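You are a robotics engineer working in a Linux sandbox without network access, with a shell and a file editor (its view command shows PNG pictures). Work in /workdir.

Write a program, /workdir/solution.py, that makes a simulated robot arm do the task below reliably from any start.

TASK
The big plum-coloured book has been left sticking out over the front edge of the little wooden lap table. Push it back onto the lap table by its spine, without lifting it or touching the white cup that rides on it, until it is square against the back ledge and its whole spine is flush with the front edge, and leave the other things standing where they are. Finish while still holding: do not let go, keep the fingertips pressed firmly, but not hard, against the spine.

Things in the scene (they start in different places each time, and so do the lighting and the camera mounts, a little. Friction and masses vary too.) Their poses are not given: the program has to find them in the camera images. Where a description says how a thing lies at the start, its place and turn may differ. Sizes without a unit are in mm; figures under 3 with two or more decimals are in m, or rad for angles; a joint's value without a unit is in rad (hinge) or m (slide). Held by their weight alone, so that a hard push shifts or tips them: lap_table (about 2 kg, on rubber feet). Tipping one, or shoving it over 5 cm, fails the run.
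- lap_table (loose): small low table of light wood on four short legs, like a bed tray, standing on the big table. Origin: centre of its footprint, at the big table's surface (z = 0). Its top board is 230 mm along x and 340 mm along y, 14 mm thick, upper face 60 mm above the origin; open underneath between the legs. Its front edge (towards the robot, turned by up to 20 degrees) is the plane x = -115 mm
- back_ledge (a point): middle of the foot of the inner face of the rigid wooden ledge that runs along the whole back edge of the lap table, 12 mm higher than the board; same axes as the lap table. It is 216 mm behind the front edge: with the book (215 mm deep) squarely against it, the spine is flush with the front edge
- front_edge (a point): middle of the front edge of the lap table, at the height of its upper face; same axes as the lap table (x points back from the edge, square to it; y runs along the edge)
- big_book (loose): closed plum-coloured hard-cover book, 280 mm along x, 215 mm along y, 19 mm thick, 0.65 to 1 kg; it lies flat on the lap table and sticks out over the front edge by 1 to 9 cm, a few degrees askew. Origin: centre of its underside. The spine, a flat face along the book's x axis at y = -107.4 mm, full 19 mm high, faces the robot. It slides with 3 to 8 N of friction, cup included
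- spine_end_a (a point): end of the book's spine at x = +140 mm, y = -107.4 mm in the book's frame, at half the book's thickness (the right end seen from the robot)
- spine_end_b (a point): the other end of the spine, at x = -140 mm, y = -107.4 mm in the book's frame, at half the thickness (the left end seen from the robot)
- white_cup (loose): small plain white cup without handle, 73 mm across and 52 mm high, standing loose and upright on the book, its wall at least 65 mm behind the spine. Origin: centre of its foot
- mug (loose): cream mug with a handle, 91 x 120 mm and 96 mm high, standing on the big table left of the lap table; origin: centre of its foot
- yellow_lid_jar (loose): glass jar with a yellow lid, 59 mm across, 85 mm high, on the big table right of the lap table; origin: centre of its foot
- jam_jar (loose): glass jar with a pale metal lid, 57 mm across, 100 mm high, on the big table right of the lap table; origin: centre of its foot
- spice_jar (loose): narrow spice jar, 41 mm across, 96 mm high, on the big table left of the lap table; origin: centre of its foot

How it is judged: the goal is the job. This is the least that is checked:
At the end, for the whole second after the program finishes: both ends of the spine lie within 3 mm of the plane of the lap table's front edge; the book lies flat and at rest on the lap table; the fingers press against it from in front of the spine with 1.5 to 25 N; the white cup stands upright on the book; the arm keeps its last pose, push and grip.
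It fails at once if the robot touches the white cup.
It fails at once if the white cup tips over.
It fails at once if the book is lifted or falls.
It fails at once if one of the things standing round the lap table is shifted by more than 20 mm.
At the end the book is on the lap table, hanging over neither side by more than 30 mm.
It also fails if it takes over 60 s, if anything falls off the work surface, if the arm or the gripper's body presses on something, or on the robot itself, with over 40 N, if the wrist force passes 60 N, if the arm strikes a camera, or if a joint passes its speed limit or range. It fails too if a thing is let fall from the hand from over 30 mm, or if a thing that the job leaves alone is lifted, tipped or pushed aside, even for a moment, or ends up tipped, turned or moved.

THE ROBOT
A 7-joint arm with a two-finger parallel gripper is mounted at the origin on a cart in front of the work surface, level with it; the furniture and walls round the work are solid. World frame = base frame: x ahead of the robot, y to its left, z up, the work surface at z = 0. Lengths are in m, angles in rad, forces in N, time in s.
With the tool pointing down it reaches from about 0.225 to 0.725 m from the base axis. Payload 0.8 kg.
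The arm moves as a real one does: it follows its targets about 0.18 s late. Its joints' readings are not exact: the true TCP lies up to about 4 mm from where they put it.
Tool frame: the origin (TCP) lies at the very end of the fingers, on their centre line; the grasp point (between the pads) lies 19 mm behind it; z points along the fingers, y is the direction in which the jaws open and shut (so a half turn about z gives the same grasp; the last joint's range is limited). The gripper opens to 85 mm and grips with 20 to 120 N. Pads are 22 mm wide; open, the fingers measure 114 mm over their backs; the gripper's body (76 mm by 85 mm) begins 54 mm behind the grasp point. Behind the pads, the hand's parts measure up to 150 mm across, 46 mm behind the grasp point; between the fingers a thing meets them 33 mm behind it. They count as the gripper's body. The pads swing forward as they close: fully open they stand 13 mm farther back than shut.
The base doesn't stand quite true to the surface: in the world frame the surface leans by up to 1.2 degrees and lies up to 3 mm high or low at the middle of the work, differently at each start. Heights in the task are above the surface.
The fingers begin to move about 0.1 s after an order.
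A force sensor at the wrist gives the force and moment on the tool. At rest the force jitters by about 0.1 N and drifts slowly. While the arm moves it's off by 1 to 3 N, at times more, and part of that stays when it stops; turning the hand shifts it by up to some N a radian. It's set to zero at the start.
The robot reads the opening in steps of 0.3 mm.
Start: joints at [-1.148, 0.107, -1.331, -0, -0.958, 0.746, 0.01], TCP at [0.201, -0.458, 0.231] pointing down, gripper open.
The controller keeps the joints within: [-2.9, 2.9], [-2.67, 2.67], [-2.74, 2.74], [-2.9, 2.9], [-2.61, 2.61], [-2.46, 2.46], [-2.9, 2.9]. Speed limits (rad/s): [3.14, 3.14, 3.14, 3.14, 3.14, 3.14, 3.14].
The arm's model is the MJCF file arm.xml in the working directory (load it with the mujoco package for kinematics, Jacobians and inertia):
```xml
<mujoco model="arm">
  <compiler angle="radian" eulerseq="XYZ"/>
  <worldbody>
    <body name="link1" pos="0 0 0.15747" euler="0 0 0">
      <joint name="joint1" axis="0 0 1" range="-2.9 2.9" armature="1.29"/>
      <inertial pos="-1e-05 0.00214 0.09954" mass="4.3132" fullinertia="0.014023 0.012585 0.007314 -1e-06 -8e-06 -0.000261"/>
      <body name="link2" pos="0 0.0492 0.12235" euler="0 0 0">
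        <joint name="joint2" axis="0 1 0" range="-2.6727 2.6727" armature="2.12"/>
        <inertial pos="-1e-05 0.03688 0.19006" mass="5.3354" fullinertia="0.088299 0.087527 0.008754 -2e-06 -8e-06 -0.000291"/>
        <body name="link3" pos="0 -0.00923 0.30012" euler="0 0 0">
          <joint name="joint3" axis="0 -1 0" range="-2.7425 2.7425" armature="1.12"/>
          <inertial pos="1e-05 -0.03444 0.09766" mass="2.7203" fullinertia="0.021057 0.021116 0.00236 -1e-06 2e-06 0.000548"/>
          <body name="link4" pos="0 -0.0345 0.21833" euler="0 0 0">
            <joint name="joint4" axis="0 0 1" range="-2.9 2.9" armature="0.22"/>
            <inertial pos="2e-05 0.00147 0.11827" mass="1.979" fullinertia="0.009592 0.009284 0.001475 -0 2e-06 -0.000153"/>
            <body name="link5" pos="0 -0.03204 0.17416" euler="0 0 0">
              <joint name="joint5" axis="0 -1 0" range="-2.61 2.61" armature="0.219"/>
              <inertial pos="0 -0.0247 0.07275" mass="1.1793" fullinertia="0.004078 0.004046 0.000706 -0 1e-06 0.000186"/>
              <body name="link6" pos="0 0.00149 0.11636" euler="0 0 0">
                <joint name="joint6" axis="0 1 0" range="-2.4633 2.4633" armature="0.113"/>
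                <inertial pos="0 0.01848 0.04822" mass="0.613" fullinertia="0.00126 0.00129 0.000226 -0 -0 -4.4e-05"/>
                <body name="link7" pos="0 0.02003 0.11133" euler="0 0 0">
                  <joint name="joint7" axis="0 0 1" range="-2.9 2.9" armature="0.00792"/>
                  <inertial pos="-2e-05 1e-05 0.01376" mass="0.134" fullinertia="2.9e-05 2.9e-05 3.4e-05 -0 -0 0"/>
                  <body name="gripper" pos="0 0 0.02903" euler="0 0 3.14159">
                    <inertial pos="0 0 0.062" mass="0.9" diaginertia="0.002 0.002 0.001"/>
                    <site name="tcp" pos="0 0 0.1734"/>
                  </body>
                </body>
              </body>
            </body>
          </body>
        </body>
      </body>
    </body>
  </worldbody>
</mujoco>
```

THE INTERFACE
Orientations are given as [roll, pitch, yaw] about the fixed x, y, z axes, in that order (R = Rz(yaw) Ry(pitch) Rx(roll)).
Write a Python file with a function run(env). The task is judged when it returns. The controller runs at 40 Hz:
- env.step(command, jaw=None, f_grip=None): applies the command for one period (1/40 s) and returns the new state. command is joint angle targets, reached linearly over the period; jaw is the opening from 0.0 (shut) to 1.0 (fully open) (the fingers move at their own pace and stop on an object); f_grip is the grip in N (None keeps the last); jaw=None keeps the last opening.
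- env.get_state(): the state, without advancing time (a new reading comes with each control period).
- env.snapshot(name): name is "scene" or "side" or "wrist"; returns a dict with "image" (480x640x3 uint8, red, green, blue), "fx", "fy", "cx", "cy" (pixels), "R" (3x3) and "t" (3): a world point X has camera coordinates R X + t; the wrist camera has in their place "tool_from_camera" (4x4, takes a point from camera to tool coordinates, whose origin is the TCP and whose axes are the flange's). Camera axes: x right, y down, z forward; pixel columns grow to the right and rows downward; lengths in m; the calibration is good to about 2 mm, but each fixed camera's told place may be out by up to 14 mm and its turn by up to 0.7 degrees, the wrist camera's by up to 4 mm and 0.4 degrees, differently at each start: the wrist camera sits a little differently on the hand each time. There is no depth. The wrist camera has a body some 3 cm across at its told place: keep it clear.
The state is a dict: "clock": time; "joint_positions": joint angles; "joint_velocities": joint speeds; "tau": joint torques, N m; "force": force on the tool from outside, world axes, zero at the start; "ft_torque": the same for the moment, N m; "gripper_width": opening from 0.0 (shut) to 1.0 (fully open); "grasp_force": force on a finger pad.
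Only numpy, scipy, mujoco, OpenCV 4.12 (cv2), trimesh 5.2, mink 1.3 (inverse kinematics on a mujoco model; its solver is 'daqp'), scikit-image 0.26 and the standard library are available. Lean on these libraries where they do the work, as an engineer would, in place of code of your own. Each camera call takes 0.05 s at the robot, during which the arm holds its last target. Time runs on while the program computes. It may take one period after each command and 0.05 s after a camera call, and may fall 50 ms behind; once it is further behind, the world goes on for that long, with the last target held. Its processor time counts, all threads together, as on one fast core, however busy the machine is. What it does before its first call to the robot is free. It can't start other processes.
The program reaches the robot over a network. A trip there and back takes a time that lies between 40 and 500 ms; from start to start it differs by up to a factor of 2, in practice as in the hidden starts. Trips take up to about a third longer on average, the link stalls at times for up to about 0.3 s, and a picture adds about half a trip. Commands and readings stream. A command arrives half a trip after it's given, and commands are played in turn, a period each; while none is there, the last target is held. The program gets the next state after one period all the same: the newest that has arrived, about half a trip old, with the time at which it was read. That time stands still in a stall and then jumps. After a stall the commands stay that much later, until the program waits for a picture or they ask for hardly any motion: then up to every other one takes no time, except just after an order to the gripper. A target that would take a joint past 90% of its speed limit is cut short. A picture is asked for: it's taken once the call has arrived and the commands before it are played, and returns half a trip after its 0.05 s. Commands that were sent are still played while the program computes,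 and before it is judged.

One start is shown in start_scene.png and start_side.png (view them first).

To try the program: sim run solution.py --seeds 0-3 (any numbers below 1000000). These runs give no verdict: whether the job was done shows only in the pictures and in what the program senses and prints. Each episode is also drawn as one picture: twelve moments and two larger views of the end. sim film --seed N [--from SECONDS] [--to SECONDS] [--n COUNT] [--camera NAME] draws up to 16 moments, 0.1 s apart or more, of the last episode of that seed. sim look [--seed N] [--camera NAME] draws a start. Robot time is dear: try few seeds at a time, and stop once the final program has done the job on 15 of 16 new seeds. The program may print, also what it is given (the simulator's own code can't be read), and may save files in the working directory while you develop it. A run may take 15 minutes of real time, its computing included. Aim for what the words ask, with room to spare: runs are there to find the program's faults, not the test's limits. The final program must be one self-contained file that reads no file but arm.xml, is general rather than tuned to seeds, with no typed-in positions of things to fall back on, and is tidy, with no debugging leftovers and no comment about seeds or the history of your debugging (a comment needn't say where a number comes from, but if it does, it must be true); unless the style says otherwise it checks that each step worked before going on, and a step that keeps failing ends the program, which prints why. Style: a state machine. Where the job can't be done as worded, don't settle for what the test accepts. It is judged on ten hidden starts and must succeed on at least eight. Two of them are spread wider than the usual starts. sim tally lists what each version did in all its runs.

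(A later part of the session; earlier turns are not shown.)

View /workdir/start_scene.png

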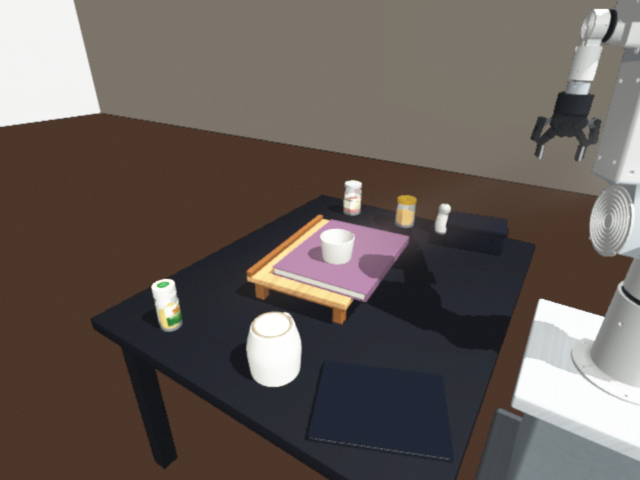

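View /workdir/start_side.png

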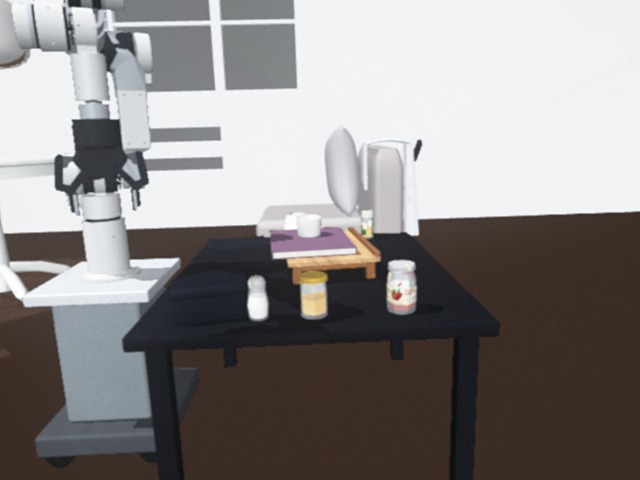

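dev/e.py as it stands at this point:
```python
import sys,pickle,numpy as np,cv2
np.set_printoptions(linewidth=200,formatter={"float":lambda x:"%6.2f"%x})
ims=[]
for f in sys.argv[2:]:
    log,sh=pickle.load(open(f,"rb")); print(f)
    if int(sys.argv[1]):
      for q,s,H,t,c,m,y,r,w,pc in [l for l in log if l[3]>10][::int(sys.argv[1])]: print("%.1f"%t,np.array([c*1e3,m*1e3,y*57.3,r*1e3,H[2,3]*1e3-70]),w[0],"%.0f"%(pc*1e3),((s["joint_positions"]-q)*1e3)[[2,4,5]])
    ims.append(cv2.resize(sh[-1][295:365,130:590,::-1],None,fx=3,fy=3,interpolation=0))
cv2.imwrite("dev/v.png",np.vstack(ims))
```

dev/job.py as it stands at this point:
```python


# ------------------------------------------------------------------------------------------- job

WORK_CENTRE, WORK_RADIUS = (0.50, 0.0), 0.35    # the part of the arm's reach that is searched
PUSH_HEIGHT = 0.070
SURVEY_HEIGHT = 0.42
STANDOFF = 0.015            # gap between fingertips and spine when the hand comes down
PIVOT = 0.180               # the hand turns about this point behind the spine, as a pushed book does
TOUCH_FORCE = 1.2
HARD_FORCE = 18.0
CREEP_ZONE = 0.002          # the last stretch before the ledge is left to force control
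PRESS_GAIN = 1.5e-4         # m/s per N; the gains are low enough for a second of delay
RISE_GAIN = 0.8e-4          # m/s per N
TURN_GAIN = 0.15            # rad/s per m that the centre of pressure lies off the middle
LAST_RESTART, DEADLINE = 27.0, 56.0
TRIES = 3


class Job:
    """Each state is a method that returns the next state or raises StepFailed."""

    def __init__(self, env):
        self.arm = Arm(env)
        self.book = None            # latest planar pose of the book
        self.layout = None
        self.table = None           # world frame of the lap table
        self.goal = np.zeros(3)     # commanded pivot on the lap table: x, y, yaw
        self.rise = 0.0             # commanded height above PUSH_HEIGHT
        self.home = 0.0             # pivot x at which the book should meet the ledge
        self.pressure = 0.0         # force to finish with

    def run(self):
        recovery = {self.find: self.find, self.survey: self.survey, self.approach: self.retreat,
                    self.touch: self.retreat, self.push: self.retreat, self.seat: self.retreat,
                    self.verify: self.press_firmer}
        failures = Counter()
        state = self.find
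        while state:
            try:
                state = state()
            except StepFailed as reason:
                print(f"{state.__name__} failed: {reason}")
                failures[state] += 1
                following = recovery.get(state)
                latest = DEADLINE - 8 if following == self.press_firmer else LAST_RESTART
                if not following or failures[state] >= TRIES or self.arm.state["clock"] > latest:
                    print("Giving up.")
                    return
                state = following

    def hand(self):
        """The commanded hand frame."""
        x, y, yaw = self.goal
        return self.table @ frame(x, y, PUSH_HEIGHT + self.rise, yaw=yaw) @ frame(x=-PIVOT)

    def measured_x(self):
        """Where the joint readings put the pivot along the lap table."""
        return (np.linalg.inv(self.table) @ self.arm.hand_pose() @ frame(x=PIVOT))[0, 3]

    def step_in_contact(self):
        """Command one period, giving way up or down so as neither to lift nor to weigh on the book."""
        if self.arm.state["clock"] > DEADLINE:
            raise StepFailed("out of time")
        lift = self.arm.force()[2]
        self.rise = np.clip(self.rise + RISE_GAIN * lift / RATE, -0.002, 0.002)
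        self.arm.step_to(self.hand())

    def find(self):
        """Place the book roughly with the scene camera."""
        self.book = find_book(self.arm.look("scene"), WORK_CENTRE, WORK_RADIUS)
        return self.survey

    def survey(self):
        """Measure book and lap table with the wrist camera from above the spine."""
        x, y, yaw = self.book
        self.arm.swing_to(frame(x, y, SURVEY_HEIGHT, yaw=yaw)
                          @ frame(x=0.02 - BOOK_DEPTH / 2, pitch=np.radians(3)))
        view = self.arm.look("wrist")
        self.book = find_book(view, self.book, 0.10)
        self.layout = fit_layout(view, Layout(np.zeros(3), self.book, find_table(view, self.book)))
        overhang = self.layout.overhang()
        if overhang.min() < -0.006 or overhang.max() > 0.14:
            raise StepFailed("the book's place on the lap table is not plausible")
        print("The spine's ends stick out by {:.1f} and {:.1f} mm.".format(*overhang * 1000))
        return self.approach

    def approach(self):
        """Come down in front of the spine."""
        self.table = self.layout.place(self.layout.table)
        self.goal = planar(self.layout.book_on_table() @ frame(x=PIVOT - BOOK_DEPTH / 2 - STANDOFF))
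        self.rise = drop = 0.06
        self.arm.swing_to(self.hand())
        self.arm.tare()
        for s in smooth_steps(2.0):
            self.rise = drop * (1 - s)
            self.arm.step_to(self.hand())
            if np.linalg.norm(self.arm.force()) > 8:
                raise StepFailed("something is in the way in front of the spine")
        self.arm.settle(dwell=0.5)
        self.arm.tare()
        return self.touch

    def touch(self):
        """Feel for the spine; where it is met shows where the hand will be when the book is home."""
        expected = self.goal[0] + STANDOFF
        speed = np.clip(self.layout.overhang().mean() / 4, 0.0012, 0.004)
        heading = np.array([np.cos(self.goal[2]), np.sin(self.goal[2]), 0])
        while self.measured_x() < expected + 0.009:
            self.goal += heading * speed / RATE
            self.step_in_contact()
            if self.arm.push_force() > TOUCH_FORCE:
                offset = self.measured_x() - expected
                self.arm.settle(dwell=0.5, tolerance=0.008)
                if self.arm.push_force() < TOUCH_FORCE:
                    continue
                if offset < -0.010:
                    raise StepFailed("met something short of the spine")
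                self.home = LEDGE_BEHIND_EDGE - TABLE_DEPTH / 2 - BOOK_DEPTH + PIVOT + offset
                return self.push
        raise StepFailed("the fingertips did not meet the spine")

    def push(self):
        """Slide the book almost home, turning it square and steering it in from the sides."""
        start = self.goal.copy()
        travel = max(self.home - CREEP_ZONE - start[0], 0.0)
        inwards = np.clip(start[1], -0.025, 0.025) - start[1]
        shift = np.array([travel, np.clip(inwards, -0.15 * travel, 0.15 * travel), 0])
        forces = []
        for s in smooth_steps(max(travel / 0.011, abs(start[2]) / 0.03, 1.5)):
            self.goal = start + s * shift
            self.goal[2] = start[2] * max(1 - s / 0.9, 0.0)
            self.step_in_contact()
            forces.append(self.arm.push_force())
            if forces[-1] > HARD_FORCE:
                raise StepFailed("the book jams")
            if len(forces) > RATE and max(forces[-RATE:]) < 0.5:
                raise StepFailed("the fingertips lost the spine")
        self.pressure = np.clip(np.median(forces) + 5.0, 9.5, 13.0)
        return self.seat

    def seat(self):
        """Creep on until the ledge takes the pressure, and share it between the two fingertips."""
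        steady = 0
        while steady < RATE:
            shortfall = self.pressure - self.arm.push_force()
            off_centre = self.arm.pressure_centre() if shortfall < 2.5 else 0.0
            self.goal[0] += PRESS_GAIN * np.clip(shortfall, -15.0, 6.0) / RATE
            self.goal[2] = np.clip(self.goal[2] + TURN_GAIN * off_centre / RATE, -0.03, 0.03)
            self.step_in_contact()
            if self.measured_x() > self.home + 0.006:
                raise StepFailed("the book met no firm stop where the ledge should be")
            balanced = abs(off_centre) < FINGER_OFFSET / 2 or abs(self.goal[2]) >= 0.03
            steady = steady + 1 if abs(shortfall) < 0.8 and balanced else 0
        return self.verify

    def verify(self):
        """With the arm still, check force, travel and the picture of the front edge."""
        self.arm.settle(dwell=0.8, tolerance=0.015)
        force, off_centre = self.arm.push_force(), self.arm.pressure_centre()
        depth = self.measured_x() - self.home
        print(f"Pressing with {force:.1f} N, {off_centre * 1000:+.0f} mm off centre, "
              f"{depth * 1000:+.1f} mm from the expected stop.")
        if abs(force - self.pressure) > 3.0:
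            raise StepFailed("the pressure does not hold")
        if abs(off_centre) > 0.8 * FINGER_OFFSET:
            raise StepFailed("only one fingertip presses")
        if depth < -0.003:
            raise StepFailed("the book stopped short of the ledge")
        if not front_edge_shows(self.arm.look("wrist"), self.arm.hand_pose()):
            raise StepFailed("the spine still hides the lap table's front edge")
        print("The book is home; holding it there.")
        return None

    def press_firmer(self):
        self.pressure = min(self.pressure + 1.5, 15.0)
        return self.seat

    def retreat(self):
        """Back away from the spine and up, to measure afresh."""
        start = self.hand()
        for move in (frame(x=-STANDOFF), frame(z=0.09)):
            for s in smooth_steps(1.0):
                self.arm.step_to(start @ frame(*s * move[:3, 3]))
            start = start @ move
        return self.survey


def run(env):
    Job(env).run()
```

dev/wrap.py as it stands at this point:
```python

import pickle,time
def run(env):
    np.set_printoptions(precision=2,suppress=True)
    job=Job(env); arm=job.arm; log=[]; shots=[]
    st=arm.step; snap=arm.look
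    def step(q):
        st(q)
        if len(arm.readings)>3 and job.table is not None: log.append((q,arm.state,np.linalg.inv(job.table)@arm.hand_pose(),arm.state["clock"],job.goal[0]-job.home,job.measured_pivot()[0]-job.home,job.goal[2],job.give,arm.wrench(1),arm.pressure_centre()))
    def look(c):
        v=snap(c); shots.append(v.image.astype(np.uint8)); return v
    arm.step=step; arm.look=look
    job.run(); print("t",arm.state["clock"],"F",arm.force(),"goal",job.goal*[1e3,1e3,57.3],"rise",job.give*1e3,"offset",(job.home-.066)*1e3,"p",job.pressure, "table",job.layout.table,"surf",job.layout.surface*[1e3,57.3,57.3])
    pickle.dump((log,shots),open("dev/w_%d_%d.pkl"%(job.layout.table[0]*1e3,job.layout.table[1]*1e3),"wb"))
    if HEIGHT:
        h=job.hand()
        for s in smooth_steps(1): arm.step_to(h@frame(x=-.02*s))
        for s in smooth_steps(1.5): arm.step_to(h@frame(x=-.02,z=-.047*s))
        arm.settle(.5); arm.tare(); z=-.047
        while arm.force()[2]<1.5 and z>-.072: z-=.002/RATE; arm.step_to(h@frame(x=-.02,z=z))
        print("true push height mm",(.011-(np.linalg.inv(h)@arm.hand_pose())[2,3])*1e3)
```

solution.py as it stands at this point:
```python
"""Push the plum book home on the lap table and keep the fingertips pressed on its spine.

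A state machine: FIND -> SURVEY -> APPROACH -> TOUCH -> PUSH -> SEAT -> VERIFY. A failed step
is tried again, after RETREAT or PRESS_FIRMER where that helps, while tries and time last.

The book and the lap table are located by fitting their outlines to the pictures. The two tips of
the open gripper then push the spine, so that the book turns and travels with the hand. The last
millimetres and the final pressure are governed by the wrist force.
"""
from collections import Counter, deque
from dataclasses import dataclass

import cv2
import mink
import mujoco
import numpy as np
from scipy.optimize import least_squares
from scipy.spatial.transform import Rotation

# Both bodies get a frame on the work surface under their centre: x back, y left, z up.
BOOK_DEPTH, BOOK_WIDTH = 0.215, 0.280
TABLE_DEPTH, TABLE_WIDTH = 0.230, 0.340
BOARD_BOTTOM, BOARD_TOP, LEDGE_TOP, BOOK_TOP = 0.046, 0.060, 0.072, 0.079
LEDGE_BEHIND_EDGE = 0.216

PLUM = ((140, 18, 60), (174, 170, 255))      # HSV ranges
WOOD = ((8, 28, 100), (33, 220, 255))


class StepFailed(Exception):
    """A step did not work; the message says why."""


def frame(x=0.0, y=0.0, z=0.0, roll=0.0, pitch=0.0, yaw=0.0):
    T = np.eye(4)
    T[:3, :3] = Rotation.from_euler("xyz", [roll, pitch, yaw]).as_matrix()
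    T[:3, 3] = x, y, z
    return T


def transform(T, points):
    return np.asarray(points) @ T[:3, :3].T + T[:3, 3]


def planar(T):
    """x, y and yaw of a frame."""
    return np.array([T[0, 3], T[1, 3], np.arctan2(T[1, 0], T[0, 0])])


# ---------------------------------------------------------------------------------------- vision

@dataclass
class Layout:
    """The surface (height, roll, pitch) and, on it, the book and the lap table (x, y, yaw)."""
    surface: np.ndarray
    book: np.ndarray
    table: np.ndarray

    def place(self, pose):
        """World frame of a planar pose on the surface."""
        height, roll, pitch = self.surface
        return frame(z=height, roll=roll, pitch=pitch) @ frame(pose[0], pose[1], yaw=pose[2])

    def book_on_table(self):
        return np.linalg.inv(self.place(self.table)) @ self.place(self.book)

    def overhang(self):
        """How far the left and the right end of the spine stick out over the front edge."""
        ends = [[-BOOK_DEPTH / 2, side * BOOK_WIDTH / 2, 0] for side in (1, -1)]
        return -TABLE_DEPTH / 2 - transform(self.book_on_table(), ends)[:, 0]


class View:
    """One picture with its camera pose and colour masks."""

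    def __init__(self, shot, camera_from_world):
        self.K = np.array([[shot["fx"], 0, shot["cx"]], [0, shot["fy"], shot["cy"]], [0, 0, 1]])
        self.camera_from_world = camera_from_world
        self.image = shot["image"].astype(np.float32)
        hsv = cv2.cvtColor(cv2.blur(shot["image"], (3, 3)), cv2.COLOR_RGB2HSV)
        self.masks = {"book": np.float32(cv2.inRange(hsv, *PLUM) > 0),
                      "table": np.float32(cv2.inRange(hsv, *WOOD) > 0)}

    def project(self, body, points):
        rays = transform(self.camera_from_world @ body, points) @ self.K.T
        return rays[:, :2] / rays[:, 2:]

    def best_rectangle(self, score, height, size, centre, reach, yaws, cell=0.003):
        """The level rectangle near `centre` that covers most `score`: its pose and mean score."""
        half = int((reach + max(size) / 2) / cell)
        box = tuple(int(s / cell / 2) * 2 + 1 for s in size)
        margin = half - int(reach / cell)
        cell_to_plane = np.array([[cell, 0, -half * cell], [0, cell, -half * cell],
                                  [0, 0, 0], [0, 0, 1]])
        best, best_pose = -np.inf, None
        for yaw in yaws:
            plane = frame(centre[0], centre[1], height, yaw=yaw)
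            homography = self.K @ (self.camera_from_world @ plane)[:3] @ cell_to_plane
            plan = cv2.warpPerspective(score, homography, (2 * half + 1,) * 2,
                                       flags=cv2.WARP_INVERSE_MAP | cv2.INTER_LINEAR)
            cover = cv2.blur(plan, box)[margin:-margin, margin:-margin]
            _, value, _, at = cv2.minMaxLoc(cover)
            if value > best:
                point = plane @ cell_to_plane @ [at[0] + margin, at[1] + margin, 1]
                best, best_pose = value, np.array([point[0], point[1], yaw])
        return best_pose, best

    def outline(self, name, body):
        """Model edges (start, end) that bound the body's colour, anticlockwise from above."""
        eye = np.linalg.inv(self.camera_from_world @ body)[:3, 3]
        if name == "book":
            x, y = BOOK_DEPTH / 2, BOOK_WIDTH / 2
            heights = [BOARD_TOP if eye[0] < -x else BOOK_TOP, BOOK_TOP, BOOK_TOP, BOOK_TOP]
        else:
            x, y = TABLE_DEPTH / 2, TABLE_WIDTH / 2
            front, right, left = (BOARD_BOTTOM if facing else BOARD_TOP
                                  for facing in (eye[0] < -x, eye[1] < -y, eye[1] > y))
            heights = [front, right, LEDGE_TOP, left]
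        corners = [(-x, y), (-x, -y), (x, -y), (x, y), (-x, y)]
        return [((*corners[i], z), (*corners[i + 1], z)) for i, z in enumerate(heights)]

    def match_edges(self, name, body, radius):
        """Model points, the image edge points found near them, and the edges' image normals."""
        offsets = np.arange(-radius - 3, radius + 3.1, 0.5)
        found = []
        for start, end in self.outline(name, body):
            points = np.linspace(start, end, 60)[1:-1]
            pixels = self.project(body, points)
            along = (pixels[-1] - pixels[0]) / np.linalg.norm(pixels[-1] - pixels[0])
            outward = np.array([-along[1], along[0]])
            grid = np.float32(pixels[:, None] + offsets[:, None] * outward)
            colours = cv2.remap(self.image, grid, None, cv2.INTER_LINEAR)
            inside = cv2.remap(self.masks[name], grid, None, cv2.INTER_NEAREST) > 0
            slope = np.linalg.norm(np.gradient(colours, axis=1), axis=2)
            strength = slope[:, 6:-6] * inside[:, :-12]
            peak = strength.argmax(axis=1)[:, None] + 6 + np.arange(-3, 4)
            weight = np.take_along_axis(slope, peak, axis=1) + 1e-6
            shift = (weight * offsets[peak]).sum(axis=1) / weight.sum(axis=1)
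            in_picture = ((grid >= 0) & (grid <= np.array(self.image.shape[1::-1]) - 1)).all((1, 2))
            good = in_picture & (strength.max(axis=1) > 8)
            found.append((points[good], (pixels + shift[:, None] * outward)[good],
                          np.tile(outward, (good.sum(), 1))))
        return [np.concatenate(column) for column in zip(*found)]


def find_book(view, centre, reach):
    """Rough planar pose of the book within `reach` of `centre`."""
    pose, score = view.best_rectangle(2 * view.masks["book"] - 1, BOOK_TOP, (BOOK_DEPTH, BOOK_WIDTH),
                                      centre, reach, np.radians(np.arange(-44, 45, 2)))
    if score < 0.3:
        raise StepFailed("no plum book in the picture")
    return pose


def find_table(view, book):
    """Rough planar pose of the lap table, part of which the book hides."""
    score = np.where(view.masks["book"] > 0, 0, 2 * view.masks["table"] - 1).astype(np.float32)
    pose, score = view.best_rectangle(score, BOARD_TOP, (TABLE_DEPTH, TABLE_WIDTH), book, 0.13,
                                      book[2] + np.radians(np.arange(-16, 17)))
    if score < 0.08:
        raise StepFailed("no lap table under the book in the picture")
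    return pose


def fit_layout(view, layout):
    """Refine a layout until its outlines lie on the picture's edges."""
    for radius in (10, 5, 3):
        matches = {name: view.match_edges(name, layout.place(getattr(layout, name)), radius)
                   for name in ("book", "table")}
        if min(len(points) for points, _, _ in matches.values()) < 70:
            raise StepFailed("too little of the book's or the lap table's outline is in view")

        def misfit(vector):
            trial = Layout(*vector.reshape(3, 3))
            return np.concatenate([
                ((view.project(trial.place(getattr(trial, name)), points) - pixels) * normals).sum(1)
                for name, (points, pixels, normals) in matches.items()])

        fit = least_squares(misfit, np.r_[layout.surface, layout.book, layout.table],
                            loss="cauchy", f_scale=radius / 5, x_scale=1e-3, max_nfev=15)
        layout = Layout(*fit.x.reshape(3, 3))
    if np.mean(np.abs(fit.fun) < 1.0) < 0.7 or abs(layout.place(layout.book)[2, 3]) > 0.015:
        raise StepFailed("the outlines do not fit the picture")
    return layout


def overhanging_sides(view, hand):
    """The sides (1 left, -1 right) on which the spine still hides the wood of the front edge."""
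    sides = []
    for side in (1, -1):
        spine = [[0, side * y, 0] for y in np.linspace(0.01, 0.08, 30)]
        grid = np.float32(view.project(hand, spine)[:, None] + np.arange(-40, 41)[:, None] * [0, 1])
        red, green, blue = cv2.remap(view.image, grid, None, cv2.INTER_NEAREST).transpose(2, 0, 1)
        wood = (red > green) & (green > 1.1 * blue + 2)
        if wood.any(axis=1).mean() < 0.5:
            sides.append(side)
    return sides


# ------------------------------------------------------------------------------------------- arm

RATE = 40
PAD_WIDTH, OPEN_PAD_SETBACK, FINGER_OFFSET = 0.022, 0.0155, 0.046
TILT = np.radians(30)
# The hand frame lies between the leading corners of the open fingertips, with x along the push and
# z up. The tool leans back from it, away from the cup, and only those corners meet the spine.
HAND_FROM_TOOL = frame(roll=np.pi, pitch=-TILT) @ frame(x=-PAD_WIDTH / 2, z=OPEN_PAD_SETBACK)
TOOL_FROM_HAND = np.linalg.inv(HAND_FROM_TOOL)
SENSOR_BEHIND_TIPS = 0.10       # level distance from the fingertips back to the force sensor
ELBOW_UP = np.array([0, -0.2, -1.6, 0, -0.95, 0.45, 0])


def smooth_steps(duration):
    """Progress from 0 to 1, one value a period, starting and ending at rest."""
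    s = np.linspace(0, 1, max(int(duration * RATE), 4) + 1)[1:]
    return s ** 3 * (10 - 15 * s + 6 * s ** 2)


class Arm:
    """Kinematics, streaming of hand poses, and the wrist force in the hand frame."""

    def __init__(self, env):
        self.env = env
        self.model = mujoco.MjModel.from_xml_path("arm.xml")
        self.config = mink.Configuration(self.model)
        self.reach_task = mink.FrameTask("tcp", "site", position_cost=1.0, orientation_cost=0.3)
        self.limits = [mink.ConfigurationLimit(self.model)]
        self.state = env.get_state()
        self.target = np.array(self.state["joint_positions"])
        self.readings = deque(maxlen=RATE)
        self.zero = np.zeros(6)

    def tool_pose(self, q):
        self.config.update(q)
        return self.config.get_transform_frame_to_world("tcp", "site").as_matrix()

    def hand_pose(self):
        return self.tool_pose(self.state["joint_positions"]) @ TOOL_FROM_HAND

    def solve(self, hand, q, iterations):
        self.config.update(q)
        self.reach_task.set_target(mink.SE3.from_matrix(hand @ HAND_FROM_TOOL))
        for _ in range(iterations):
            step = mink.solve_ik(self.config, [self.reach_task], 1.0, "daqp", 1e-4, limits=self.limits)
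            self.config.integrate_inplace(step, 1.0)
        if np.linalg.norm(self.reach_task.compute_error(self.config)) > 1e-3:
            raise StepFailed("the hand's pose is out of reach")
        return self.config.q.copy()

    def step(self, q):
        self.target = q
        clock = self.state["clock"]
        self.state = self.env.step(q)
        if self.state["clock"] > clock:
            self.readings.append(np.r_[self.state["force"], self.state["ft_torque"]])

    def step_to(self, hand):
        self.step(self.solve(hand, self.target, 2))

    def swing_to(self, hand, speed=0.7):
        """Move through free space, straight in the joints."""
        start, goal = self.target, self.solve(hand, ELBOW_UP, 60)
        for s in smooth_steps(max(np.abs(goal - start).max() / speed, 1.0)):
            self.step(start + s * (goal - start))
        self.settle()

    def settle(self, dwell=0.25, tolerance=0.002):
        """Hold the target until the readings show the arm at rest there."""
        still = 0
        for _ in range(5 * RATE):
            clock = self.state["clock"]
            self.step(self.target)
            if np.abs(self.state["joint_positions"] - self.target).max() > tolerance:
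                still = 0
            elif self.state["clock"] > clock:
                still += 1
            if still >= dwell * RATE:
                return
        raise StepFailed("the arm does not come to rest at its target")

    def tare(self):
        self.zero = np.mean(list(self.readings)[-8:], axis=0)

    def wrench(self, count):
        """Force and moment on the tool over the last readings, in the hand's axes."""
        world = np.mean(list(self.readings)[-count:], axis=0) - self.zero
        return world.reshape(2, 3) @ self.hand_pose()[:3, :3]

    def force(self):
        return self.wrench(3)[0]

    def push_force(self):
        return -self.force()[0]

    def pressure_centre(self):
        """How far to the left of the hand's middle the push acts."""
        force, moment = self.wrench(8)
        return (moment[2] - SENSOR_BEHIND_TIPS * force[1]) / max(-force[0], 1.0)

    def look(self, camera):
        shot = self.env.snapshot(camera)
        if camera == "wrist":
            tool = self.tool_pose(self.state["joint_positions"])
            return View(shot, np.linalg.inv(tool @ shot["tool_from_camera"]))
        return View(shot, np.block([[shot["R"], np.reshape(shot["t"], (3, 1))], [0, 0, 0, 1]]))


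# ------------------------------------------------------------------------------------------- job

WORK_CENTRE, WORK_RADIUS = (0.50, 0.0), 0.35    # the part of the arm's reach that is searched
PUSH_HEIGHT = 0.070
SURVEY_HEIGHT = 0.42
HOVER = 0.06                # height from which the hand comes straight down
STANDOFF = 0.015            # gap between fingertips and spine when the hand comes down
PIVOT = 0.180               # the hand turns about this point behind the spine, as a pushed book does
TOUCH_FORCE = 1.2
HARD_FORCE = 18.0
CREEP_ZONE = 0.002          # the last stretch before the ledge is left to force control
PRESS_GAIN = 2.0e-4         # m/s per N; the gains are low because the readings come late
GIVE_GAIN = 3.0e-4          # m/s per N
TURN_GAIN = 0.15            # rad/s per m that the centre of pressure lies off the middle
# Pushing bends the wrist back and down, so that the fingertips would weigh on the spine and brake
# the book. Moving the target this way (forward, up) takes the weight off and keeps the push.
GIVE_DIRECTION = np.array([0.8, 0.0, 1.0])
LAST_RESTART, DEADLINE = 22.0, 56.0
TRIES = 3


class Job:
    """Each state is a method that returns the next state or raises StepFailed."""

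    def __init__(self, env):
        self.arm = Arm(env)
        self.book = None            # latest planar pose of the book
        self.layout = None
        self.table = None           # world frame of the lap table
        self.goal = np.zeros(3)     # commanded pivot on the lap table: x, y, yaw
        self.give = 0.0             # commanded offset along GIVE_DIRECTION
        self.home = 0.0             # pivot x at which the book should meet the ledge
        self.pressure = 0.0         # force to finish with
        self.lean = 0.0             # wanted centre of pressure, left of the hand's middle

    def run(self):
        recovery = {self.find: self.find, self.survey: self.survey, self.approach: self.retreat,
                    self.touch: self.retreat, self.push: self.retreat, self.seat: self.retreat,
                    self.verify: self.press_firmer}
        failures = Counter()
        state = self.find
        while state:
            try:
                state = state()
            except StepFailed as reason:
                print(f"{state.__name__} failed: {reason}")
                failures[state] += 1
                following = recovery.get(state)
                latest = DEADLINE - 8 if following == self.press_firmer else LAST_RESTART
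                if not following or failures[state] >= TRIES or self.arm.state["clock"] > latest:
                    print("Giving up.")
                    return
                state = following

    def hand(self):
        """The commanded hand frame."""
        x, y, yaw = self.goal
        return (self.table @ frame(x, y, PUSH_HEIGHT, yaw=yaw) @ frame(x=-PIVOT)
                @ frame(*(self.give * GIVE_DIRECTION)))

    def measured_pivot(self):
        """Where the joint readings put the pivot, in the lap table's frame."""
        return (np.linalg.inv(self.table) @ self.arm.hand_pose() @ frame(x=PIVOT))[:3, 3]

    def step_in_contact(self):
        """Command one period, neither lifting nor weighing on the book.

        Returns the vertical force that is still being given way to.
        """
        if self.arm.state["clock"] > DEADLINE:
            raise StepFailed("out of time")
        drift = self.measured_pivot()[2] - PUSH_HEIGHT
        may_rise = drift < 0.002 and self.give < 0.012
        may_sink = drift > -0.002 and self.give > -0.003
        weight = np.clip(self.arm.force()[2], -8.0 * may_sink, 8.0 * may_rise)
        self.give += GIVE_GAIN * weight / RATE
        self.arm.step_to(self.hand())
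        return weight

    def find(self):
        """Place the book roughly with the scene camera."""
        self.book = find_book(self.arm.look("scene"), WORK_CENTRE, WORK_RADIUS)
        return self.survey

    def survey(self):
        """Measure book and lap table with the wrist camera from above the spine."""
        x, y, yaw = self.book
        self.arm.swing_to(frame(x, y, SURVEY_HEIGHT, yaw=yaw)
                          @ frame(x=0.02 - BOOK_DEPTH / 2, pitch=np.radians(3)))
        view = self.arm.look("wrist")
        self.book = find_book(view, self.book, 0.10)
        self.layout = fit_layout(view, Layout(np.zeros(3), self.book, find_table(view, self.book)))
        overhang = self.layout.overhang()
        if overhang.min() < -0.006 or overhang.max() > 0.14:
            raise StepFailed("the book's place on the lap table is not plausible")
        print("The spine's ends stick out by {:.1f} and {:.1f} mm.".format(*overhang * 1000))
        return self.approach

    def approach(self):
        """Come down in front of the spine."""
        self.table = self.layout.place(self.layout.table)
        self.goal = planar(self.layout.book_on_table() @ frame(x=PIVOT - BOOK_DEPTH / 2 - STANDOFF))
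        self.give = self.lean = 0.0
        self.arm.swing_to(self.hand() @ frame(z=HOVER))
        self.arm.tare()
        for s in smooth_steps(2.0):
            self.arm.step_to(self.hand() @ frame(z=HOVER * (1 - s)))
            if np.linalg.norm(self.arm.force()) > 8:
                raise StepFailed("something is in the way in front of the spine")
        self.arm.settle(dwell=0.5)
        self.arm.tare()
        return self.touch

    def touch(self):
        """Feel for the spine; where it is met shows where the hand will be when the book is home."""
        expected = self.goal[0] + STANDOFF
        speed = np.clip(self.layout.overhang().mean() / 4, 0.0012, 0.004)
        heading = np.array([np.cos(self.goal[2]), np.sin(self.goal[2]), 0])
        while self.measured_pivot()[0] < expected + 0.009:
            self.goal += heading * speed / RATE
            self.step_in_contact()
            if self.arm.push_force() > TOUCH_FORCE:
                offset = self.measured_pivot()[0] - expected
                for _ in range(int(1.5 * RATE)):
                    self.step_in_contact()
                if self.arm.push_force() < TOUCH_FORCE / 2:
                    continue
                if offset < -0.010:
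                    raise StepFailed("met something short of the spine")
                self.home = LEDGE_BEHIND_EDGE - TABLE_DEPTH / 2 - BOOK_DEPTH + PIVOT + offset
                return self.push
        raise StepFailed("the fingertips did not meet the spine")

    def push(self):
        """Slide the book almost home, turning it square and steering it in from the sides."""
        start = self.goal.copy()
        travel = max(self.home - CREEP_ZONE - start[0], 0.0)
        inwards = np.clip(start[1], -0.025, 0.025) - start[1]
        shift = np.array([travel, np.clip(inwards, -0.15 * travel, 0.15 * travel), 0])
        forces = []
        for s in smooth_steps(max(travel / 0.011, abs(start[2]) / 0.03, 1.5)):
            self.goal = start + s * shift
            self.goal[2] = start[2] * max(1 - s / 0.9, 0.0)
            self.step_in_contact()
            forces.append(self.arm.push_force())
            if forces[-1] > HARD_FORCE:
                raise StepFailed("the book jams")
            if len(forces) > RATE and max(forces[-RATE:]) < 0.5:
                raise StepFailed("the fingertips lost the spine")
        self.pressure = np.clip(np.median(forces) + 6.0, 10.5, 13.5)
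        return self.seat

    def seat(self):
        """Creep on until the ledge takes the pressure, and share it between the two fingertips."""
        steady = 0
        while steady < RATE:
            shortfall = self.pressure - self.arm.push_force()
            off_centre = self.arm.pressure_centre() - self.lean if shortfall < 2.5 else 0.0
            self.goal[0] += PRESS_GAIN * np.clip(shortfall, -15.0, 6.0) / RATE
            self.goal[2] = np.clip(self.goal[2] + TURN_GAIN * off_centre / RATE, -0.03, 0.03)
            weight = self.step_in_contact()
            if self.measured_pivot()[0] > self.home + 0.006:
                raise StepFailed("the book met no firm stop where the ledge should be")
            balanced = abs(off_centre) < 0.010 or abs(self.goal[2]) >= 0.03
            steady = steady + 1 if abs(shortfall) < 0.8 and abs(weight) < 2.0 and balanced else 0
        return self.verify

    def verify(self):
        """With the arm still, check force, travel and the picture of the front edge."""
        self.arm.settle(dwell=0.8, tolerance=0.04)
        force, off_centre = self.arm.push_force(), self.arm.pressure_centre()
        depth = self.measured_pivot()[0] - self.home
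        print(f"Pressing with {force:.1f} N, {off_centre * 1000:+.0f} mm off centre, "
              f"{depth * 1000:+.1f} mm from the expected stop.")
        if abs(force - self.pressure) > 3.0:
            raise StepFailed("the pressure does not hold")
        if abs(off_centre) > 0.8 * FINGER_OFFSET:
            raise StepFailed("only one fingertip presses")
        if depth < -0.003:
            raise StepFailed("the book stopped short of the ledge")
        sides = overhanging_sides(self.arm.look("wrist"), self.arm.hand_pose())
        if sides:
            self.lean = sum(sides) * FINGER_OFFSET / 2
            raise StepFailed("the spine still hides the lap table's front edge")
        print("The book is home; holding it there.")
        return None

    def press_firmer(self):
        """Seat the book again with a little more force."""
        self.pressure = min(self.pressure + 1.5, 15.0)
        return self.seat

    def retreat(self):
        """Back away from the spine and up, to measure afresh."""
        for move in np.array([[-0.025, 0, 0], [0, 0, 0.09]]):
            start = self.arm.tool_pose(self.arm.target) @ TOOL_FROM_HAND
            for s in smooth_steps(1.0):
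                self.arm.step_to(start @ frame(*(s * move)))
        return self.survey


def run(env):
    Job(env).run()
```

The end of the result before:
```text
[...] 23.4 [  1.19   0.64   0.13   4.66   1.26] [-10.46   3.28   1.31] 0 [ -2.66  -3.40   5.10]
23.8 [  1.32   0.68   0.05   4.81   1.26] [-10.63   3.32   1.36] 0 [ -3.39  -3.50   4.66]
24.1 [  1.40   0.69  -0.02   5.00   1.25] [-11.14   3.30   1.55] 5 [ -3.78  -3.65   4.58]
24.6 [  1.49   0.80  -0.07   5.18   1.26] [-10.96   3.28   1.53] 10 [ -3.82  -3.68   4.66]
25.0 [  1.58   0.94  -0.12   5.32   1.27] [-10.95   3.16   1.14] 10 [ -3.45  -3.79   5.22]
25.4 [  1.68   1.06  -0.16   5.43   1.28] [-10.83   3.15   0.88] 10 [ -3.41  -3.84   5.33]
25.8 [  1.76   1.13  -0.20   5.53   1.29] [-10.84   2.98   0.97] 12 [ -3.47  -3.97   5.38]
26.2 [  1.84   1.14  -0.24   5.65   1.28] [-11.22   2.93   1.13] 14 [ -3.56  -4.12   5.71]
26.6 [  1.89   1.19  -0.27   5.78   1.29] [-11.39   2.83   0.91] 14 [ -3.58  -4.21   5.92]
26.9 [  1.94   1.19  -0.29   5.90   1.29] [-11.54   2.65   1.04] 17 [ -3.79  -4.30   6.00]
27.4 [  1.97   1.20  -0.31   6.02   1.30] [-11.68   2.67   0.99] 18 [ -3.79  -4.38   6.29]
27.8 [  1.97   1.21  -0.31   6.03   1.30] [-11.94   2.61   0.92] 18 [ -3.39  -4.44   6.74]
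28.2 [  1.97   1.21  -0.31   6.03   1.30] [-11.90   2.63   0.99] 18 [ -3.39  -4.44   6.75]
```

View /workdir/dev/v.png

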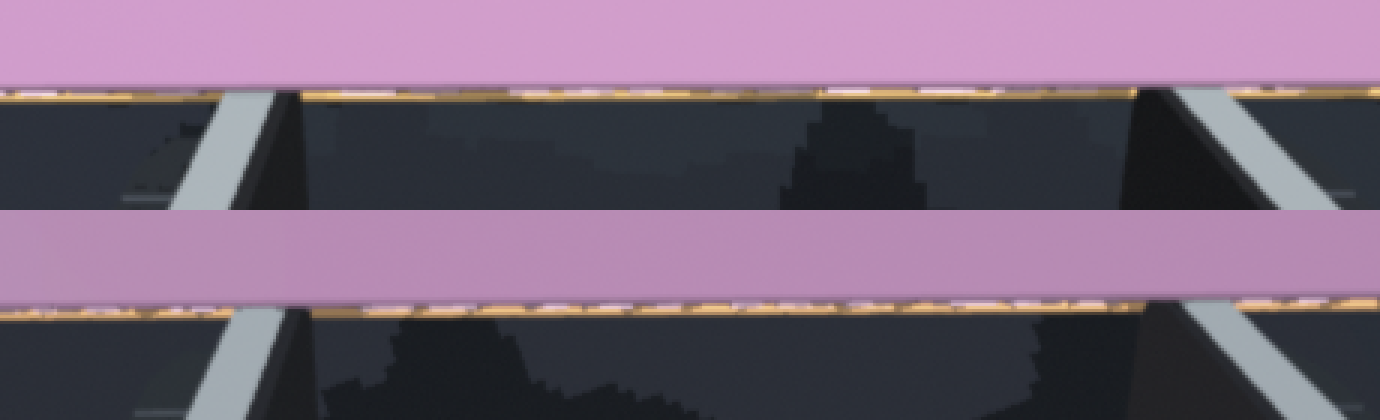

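```bash
cd /workdir; python - <<'E'
s=open("solution.py").read()
def r(a,b):
    global s
    assert a in s,a
    s=s.replace(a,b)
r("PUSH_HEIGHT = 0.070","PUSH_HEIGHT = 0.069")
i,j=s.index("    def measured_pivot"),s.index("    def find(self)")
s=s[:i]+'''    def measured_x(self):
        """Where the joint readings put the pivot along the lap table."""
        return (np.linalg.inv(self.table) @ self.arm.hand_pose() @ frame(x=PIVOT))[0, 3]

    def step_in_contact(self):
        """Command one period, neither lifting nor weighing on the book."""
        if self.arm.state["clock"] > DEADLINE:
            raise StepFailed("out of time")
        drift = (np.linalg.inv(self.table) @ self.arm.hand_pose())[2, 3] - PUSH_HEIGHT
        may_rise = drift < 0.004 and self.give < 0.012
        may_sink = drift > -0.002 and self.give > -0.003
        weight = np.clip(self.arm.force()[2], -8.0 * may_sink, 8.0 * may_rise)
        self.give += GIVE_GAIN * weight / RATE
        self.arm.step_to(self.hand())

    def advance(self, distance):
        """Move the goal the way the hand faces."""
        self.goal[:2] += distance * np.array([np.cos(self.goal[2]), np.sin(self.goal[2])])

    def feel_forward(self, speed, limit):
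        """Advance until the fingertips meet something; returns the pivot's x at that moment."""
        while self.arm.push_force() < TOUCH_FORCE:
            if self.measured_x() > limit or self.arm.state["clock"] > DEADLINE:
                raise StepFailed("the fingertips did not meet the spine")
            self.advance(speed / RATE)
            self.arm.step_to(self.hand())
        return self.measured_x()

'''+s[j:]
s=s.replace("self.measured_pivot()[0]","self.measured_x()")
i,j=s.index("        expected = self.goal[0] + STANDOFF"),s.index("    def push(self)")
s=s[:i]+'''        expected = self.goal[0] + STANDOFF
        speed = np.clip(self.layout.overhang().mean() / 4, GENTLE_SPEED, 0.004)
        met = self.feel_forward(speed, expected + 0.009)
        if met < expected - 0.010:
            raise StepFailed("met something short of the spine")
        self.home = LEDGE_BEHIND_EDGE - TABLE_DEPTH / 2 - BOOK_DEPTH + PIVOT + met - expected

        # Take back the overshoot and lean in again gently, which also confirms the contact.
        overshoot = self.goal[0] - met
        for share in np.diff(smooth_steps(0.4), prepend=0):
            self.advance(-share * (overshoot + 0.0005))
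            self.arm.step_to(self.hand())
        self.arm.settle(dwell=0.5, tolerance=0.004)
        self.feel_forward(GENTLE_SPEED, met + overshoot + 0.002)
        for _ in range(RATE):
            self.advance(GENTLE_SPEED / RATE)
            self.step_in_contact()
        return self.push

'''+s[j:]
r("TOUCH_FORCE = 1.2\n","GENTLE_SPEED = 0.001\nTOUCH_FORCE = 1.2\n")
i,j=s.index("    def seat(self)"),s.index("    def verify(self)")
s=s[:i]+'''    def seat(self):
        """Creep on until the ledge takes the pressure, straight on and through both fingertips."""
        steady = 0
        for _ in range(SEAT_TIME * RATE):
            shortfall = self.pressure - self.arm.push_force()
            _, sideways, weight = self.arm.force()
            off_centre = self.arm.pressure_centre() - self.lean if shortfall < 2.5 else 0.0
            self.goal += np.array([PRESS_GAIN * np.clip(shortfall, -15.0, 6.0),
                                   GIVE_GAIN * sideways, TURN_GAIN * off_centre]) / RATE
            self.goal[2] = np.clip(self.goal[2], -0.03, 0.03)
            self.step_in_contact()
            if self.measured_x() > self.home + 0.006:
                raise StepFailed("the book met no firm stop where the ledge should be")
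            good = abs(shortfall) < 0.8 and np.hypot(sideways, weight) < 2.0 and abs(off_centre) < 0.01
            steady = steady + 1 if good else 0
            if steady >= RATE:
                break
        return self.verify

'''+s[j:]
r("TRIES = 3","SEAT_TIME = 18\nTRIES = 3")
open("solution.py","w").write(s)
s=open("dev/wrap.py").read().replace("job.measured_pivot()[0]","job.measured_x()")
open("dev/wrap.py","w").write(s)
E
sed -i 's/-70\]/-69]/' dev/e.py; rm dev/w_*; (cat solution.py; echo HEIGHT=0; cat dev/wrap.py) > dev/trial.py; sim run dev/trial.py --seeds 101;sim run dev/trial.py --seeds 0; python dev/e.py 16 dev/w_*
```

View /workdir/dev/v.png

```text
seed 101: ran (32.17 s)
  peaks (forces smoothed over 0.04 s; joint_speed as a share of its limit): {'wrist_N': 10.98, 'joint_speed': 0.41}
  printed:
    The spine's ends stick out by 53.0 and 62.4 mm.
    Pressing with 10.2 N, -3 mm off centre, +1.0 mm from the expected stop.
    The book is home; holding it there.
    t 30.575 F [-10.24  -0.26   0.97] goal [71.11 15.05 -0.22] rise 4.159478447985051 offset 2.172900121374388 p 10.5 table [ 0.62 -0.01  0.06] surf [-9.17 -0.18 -0.93]
seed 101 drawn, picture: /workdir/pics/film_18_101.png
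1 run
seed 0: ran (29.39 s)
  peaks (forces smoothed over 0.04 s; joint_speed as a share of its limit): {'wrist_N': 10.99, 'joint_speed': 0.41}
  printed:
    The spine's ends stick out by 44.2 and 29.0 mm.
    Pressing with 10.0 N, +1 mm off centre, +1.2 mm from the expected stop.
    The book is home; holding it there.
    t 27.8083 F [-9.97  1.02  0.67] goal [69.83 23.88  0.08] rise 5.935389670102224 offset 2.13840300140114 p 10.5 table [ 0.64 -0.12 -0.34] surf [ 4.32  1.32 -0.2 ]
seed 0 drawn, picture: /workdir/pics/film_19_0.png
1 run
dev/w_623_-5.pkl
10.0 [  4.22   2.20  -1.93   0.00  -0.02] [ -0.18  -0.09  -0.02] 1 [ -5.30  -4.46  -1.18]
10.4 [  5.82   3.80  -1.93   0.00  -0.02] [ -0.01  -0.15  -0.10] 4 [ -5.32  -4.40  -1.18]
10.8 [  7.42   5.41  -1.93   0.00  -0.02] [ -0.03  -0.09  -0.47] 11 [ -5.33  -4.35  -1.18]
11.2 [  9.02   7.00  -1.93   0.00  -0.02] [ -0.25  -0.11  -0.28] 9 [ -5.34  -4.31  -1.18]
11.6 [ 10.61   8.60  -1.93   0.00  -0.02] [ -0.58  -0.05  -0.22] -10 [ -5.35  -4.25  -1.18]
12.0 [-56.97 -58.61  -1.93   0.00  -0.28] [ -3.11   0.28   2.40] -36 [ -2.59  -3.33   0.56]
12.4 [-59.27 -58.34  -1.93   0.00  -0.54] [ -8.16   0.11   7.44] -19 [  7.22   1.94   4.59]
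12.8 [-59.27 -58.69  -1.93   0.00   0.02] [ -1.65  -0.02  -0.45] -38 [  1.81   1.60   1.20]
13.2 [-59.25 -58.85  -1.93   0.00   0.30] [ -0.64   0.01  -0.90] -37 [  0.24   0.54  -0.35]
13.6 [-58.85 -58.87  -1.93   0.00   0.31] [ -0.57  -0.03  -0.85] -25 [ -0.90  -0.51  -0.77]
14.0 [-58.45 -58.84  -1.93   0.00   0.03] [ -0.99   0.05  -0.01] -33 [ -1.68  -1.13  -1.33]
14.4 [-58.05 -58.90  -1.93   0.00  -0.59] [ -0.60  -0.07  -0.42] -14 [ -1.45  -1.16  -0.20]
14.8 [-57.65 -58.70  -1.93  -0.01  -0.62] [ -1.85   0.09  -0.11] -37 [ -1.11  -1.49   0.69]
15.2 [-57.25 -58.53  -1.93   0.02  -0.70] [ -3.84   0.05   0.81] -31 [ -1.12  -1.74   1.46]
15.6 [-56.85 -57.96  -1.93   0.17  -0.66] [ -4.84  -0.27   0.62] -26 [ -1.53  -1.26   1.07]
16.0 [-56.63 -57.37  -1.92   0.15  -0.51] [ -4.25  -0.58  -1.19] -20 [ -0.91  -0.86   0.67]
16.4 [-55.32 -56.67  -1.87  -0.09  -0.35] [ -3.29  -0.31  -3.00] -24 [ -2.59  -2.42  -0.12]
16.8 [-52.16 -54.59  -1.74  -0.44  -0.18] [ -2.95  -0.04  -2.91] -18 [ -5.64  -4.85  -1.44]
17.2 [-47.01 -50.70  -1.54  -0.75  -0.24] [ -3.48   0.20  -1.92] -10 [ -8.98  -7.06  -2.57]
17.6 [-40.16 -45.05  -1.28  -0.92  -0.34] [ -4.22   0.27  -0.25] -8 [-12.19  -8.70  -3.29]
18.0 [-32.23 -37.85  -0.97  -0.85  -0.42] [ -5.06  -0.27   1.79] -4 [-14.61  -9.38  -4.11]
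18.4 [-24.02 -30.09  -0.65  -0.60  -0.42] [ -5.44   0.11   2.65] -5 [-16.54  -9.62  -4.82]
18.8 [-16.35 -21.53  -0.35  -0.30  -0.35] [ -5.54  -0.05   2.53] 1 [-14.55  -7.85  -4.39]
19.2 [ -9.98 -14.39  -0.10  -0.03  -0.29] [ -5.37  -0.31   2.28] 3 [-12.64  -6.43  -3.67]
19.6 [ -5.43  -8.47  -0.00   0.20  -0.21] [ -4.97   0.50   1.38] -2 [ -8.78  -4.26  -2.19]
20.0 [ -2.89  -4.62  -0.00   0.32  -0.12] [ -4.46   0.12   0.36] 3 [ -5.03  -2.43  -1.01]
20.4 [ -2.05  -2.55  -0.00   0.32  -0.02] [ -4.26  -0.02  -0.77] 5 [ -1.63  -0.76  -0.20]
20.8 [ -1.79  -1.95   0.00   0.17   0.07] [ -3.47  -0.56  -1.71] -3 [ -0.50  -0.35   0.11]
21.2 [ -1.31  -1.65   0.00  -0.04   0.06] [ -3.88  -0.25  -1.60] -5 [ -0.52  -0.65   0.26]
21.6 [ -0.83  -1.20   0.00  -0.20   0.00] [ -4.23  -0.26  -0.91] -8 [ -0.49  -0.52   0.21]
22.0 [ -0.35  -0.71   0.00  -0.27  -0.05] [ -4.51  -0.19  -0.04] -11 [ -0.61  -0.40  -0.07]
22.4 [  0.13  -0.22   0.00  -0.25  -0.08] [ -4.57  -0.16   0.54] -7 [ -0.82  -0.40  -0.49]
22.8 [  0.60   0.19   0.00  -0.19  -0.11] [ -5.03   0.11   0.95] -5 [ -0.93  -0.53  -0.53]
23.2 [  0.99   0.32   0.00   0.01  -0.18] [ -6.41   0.35   2.17] -5 [ -1.06  -1.10   0.16]
23.6 [  1.28   0.36   0.00   0.32  -0.22] [ -7.39   0.63   2.99] -5 [ -1.19  -1.75   0.87]
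24.0 [  1.51   0.42  -0.00   0.69  -0.22] [ -8.15   0.88   3.26] -4 [ -1.41  -2.20   1.49]
24.4 [  1.69   0.46  -0.01   1.09  -0.22] [ -8.27   0.88   3.07] -3 [ -1.63  -2.56   2.15]
24.8 [  1.84   0.50  -0.02   1.48  -0.22] [ -8.77   0.58   3.22] -2 [ -1.90  -2.85   2.71]
25.2 [  1.96   0.55  -0.03   1.85  -0.20] [ -9.18   0.38   2.95] -3 [ -2.09  -3.07   3.26]
25.6 [  2.07   0.66  -0.03   2.20  -0.18] [ -8.67   0.42   2.47] -2 [ -2.30  -3.15   3.55]
26.0 [  2.18   0.67  -0.05   2.49  -0.16] [ -9.00   0.27   2.53] -4 [ -2.43  -3.41   4.10]
26.4 [  2.29   0.76  -0.06   2.74  -0.15] [ -9.13   0.47   1.87] -7 [ -2.56  -3.54   4.38]
26.8 [  2.39   0.86  -0.08   2.97  -0.13] [ -9.11   0.54   1.49] -6 [ -2.70  -3.63   4.56]
27.2 [  2.50   0.87  -0.11   3.16  -0.13] [ -9.29   0.35   1.53] -7 [ -2.79  -3.86   4.96]
27.6 [  2.61   0.94  -0.13   3.33  -0.12] [ -9.33   0.16   1.40] -8 [ -2.87  -4.02   5.18]
28.0 [  2.70   0.98  -0.15   3.49  -0.12] [ -9.41   0.08   1.27] -6 [ -2.98  -4.16   5.39]
28.4 [  2.78   1.01  -0.18   3.65  -0.11] [ -9.53  -0.11   1.40] -5 [ -3.07  -4.30   5.62]
28.8 [  2.84   1.02  -0.19   3.81  -0.12] [ -9.76  -0.21   1.33] -4 [ -3.14  -4.45   5.91]
29.2 [  2.89   1.03  -0.20   3.96  -0.11] [ -9.94  -0.31   1.26] -3 [ -3.35  -4.53   6.00]
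29.6 [  2.93   1.04  -0.21   4.11  -0.11] [-10.17  -0.20   1.13] -3 [ -3.31  -4.64   6.34]
30.0 [  2.94   1.04  -0.22   4.16  -0.10] [-10.27  -0.16   1.02] -2 [ -3.10  -4.71   6.69]
30.4 [  2.94   1.04  -0.22   4.16  -0.10] [-10.16  -0.26   1.09] -2 [ -3.06  -4.71   6.74]
dev/w_637_-120.pkl
10.0 [ 25.74  24.43   3.13   0.00  -0.02] [ -0.27  -0.19  -0.15] 14 [ -3.57  -1.90  -0.67]
10.4 [ 27.33  25.96   3.13   0.00  -0.02] [ -0.16  -0.02  -0.02] 11 [ -3.76  -1.99  -0.71]
10.8 [ 28.93  27.62   3.13   0.00  -0.02] [ -0.10  -0.24  -0.06] 21 [ -3.59  -1.88  -0.69]
11.2 [ 30.53  29.19   3.13   0.00  -0.02] [ -0.25   0.06  -0.39] 10 [ -3.69  -1.91  -0.71]
11.6 [-36.12 -37.78   3.13   0.00  -0.22] [ -2.11   0.22   1.34] -26 [ -3.31  -2.51   0.20]
12.0 [-38.34 -37.50   3.13   0.00  -0.39] [ -6.19   0.80   4.93] -23 [  5.53   0.57   3.12]
12.4 [-38.34 -37.78   3.13   0.00   0.01] [ -1.85   0.17  -0.05] -36 [  1.22   1.43   0.69]
12.8 [-38.22 -38.01   3.13   0.00   0.20] [ -0.55   0.05  -0.63] -34 [ -0.16   0.37  -0.42]
13.2 [-37.82 -38.03   3.13   0.00   0.23] [ -0.40  -0.12  -0.58] -29 [ -1.27  -0.37  -0.73]
13.6 [-37.42 -37.99   3.13   0.00  -0.07] [ -0.83  -0.06   0.68] -39 [ -2.09  -0.78  -1.16]
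14.0 [-37.02 -37.80   3.13   0.11  -0.22] [ -2.40   0.30   2.07] -43 [ -1.34  -1.62  -0.24]
14.4 [-36.62 -37.57   3.13   0.44  -0.29] [ -5.32   1.22   3.89] -34 [ -1.79  -1.62   0.53]
14.8 [-36.27 -37.18   3.13   0.90  -0.28] [ -5.49   0.86   3.44] -22 [ -2.25  -1.79   0.64]
15.2 [-35.44 -36.85   3.04   1.32  -0.22] [ -4.71   0.41   2.55] -17 [ -4.11  -2.83   0.20]
15.6 [-31.79 -35.06   2.67   1.65  -0.17] [ -3.90   0.26   1.59] 6 [-10.37  -5.63  -2.20]
16.0 [-25.20 -29.80   2.00   1.58   0.27] [ -2.77  -0.51  -2.75] 8 [-15.55  -7.53  -4.79]
16.4 [-17.07 -22.23   1.18   1.23   1.18] [ -2.92  -0.83  -2.79] 12 [-18.31  -8.38  -6.86]
16.8 [ -9.47 -14.74   0.41   0.91   1.28] [ -2.52  -0.07  -2.21] -2 [-18.98  -7.96  -7.58]
17.2 [ -4.25  -7.66   0.00   0.70   1.16] [ -3.20  -0.42  -1.33] 2 [-12.60  -5.14  -4.63]
17.6 [ -2.16  -3.25   0.00   0.62   1.04] [ -4.19  -0.44   0.23] -4 [ -4.40  -2.13  -0.92]
18.0 [ -1.82  -1.22   0.00   0.69   1.04] [ -4.12   0.53   0.73] -19 [ -0.81   0.17  -0.81]
18.4 [ -1.34  -0.94   0.00   0.79   0.99] [ -4.76   1.01   1.56] -5 [ -1.04  -0.22  -0.46]
18.8 [ -0.88  -0.60   0.00   0.99   0.95] [ -5.40   1.18   2.34] 2 [ -1.30  -0.71  -0.34]
19.2 [ -0.43  -0.11   0.00   1.22   0.97] [ -5.25   0.64   2.03] 8 [ -1.52  -0.67  -0.09]
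19.6 [  0.01   0.30   0.00   1.42   0.98] [ -5.29   0.61   1.91] 8 [ -1.52  -0.92   0.17]
20.0 [  0.38   0.41   0.00   1.69   0.94] [ -6.59   0.73   2.66] 8 [ -1.67  -1.59   0.82]
20.4 [  0.66   0.51   0.00   2.05   0.93] [ -7.55   0.75   3.28] 8 [ -1.89  -2.09   1.44]
20.8 [  0.87   0.60   0.01   2.45   0.93] [ -8.16   0.89   3.38] 8 [ -2.09  -2.45   2.06]
21.2 [  1.03   0.63   0.03   2.86   0.93] [ -8.69   0.99   3.52] 7 [ -2.27  -2.79   2.83]
21.6 [  1.15   0.71   0.06   3.27   0.95] [ -9.14   1.34   3.00] 5 [ -2.53  -2.98   3.14]
22.0 [  1.25   0.73   0.07   3.63   0.96] [ -9.45   1.37   2.91] 3 [ -2.75  -3.19   3.75]
22.4 [  1.32   0.74   0.08   3.98   0.96] [ -9.83   1.29   2.88] 3 [ -3.08  -3.38   4.16]
22.8 [  1.39   0.87   0.09   4.29   1.00] [ -9.43   1.50   1.98] 1 [ -3.19  -3.39   4.33]
23.2 [  1.46   0.88   0.09   4.53   1.00] [ -9.77   1.34   1.96] 0 [ -3.23  -3.63   4.87]
23.6 [  1.53   0.95   0.08   4.74   1.01] [ -9.84   1.45   1.69] -2 [ -3.35  -3.72   5.04]
24.0 [  1.57   0.97   0.08   4.95   1.02] [-10.30   1.53   1.64] 0 [ -3.45  -3.88   5.41]
24.4 [  1.59   1.04   0.08   5.15   1.02] [-10.11   1.78   1.53] -1 [ -3.78  -3.86   5.19]
24.8 [  1.62   1.05   0.08   5.32   1.03] [-10.55   1.80   1.36] -1 [ -3.69  -4.00   5.73]
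25.2 [  1.61   1.06   0.08   5.49   1.03] [-10.66   1.85   1.49] 1 [ -3.74  -4.09   6.00]
25.6 [  1.61   1.12   0.08   5.64   1.05] [-10.37   1.81   0.99] 0 [ -3.82  -4.08   6.06]
26.0 [  1.62   1.16   0.08   5.75   1.06] [-10.15   1.49   0.87] 0 [ -3.87  -4.12   6.16]
26.4 [  1.65   1.17   0.08   5.85   1.06] [ -9.94   1.15   0.71] 1 [ -3.90  -4.21   6.33]
26.8 [  1.69   1.20   0.08   5.93   1.07] [-10.02   0.93   0.70] 1 [ -3.93  -4.30   6.47]
27.2 [  1.70   1.21   0.08   5.94   1.06] [-10.05   0.90   0.63] 2 [ -3.65  -4.35   6.75]
27.6 [  1.70   1.21   0.08   5.94   1.06] [-10.10   0.99   0.65] 1 [ -3.63  -4.36   6.76]
```

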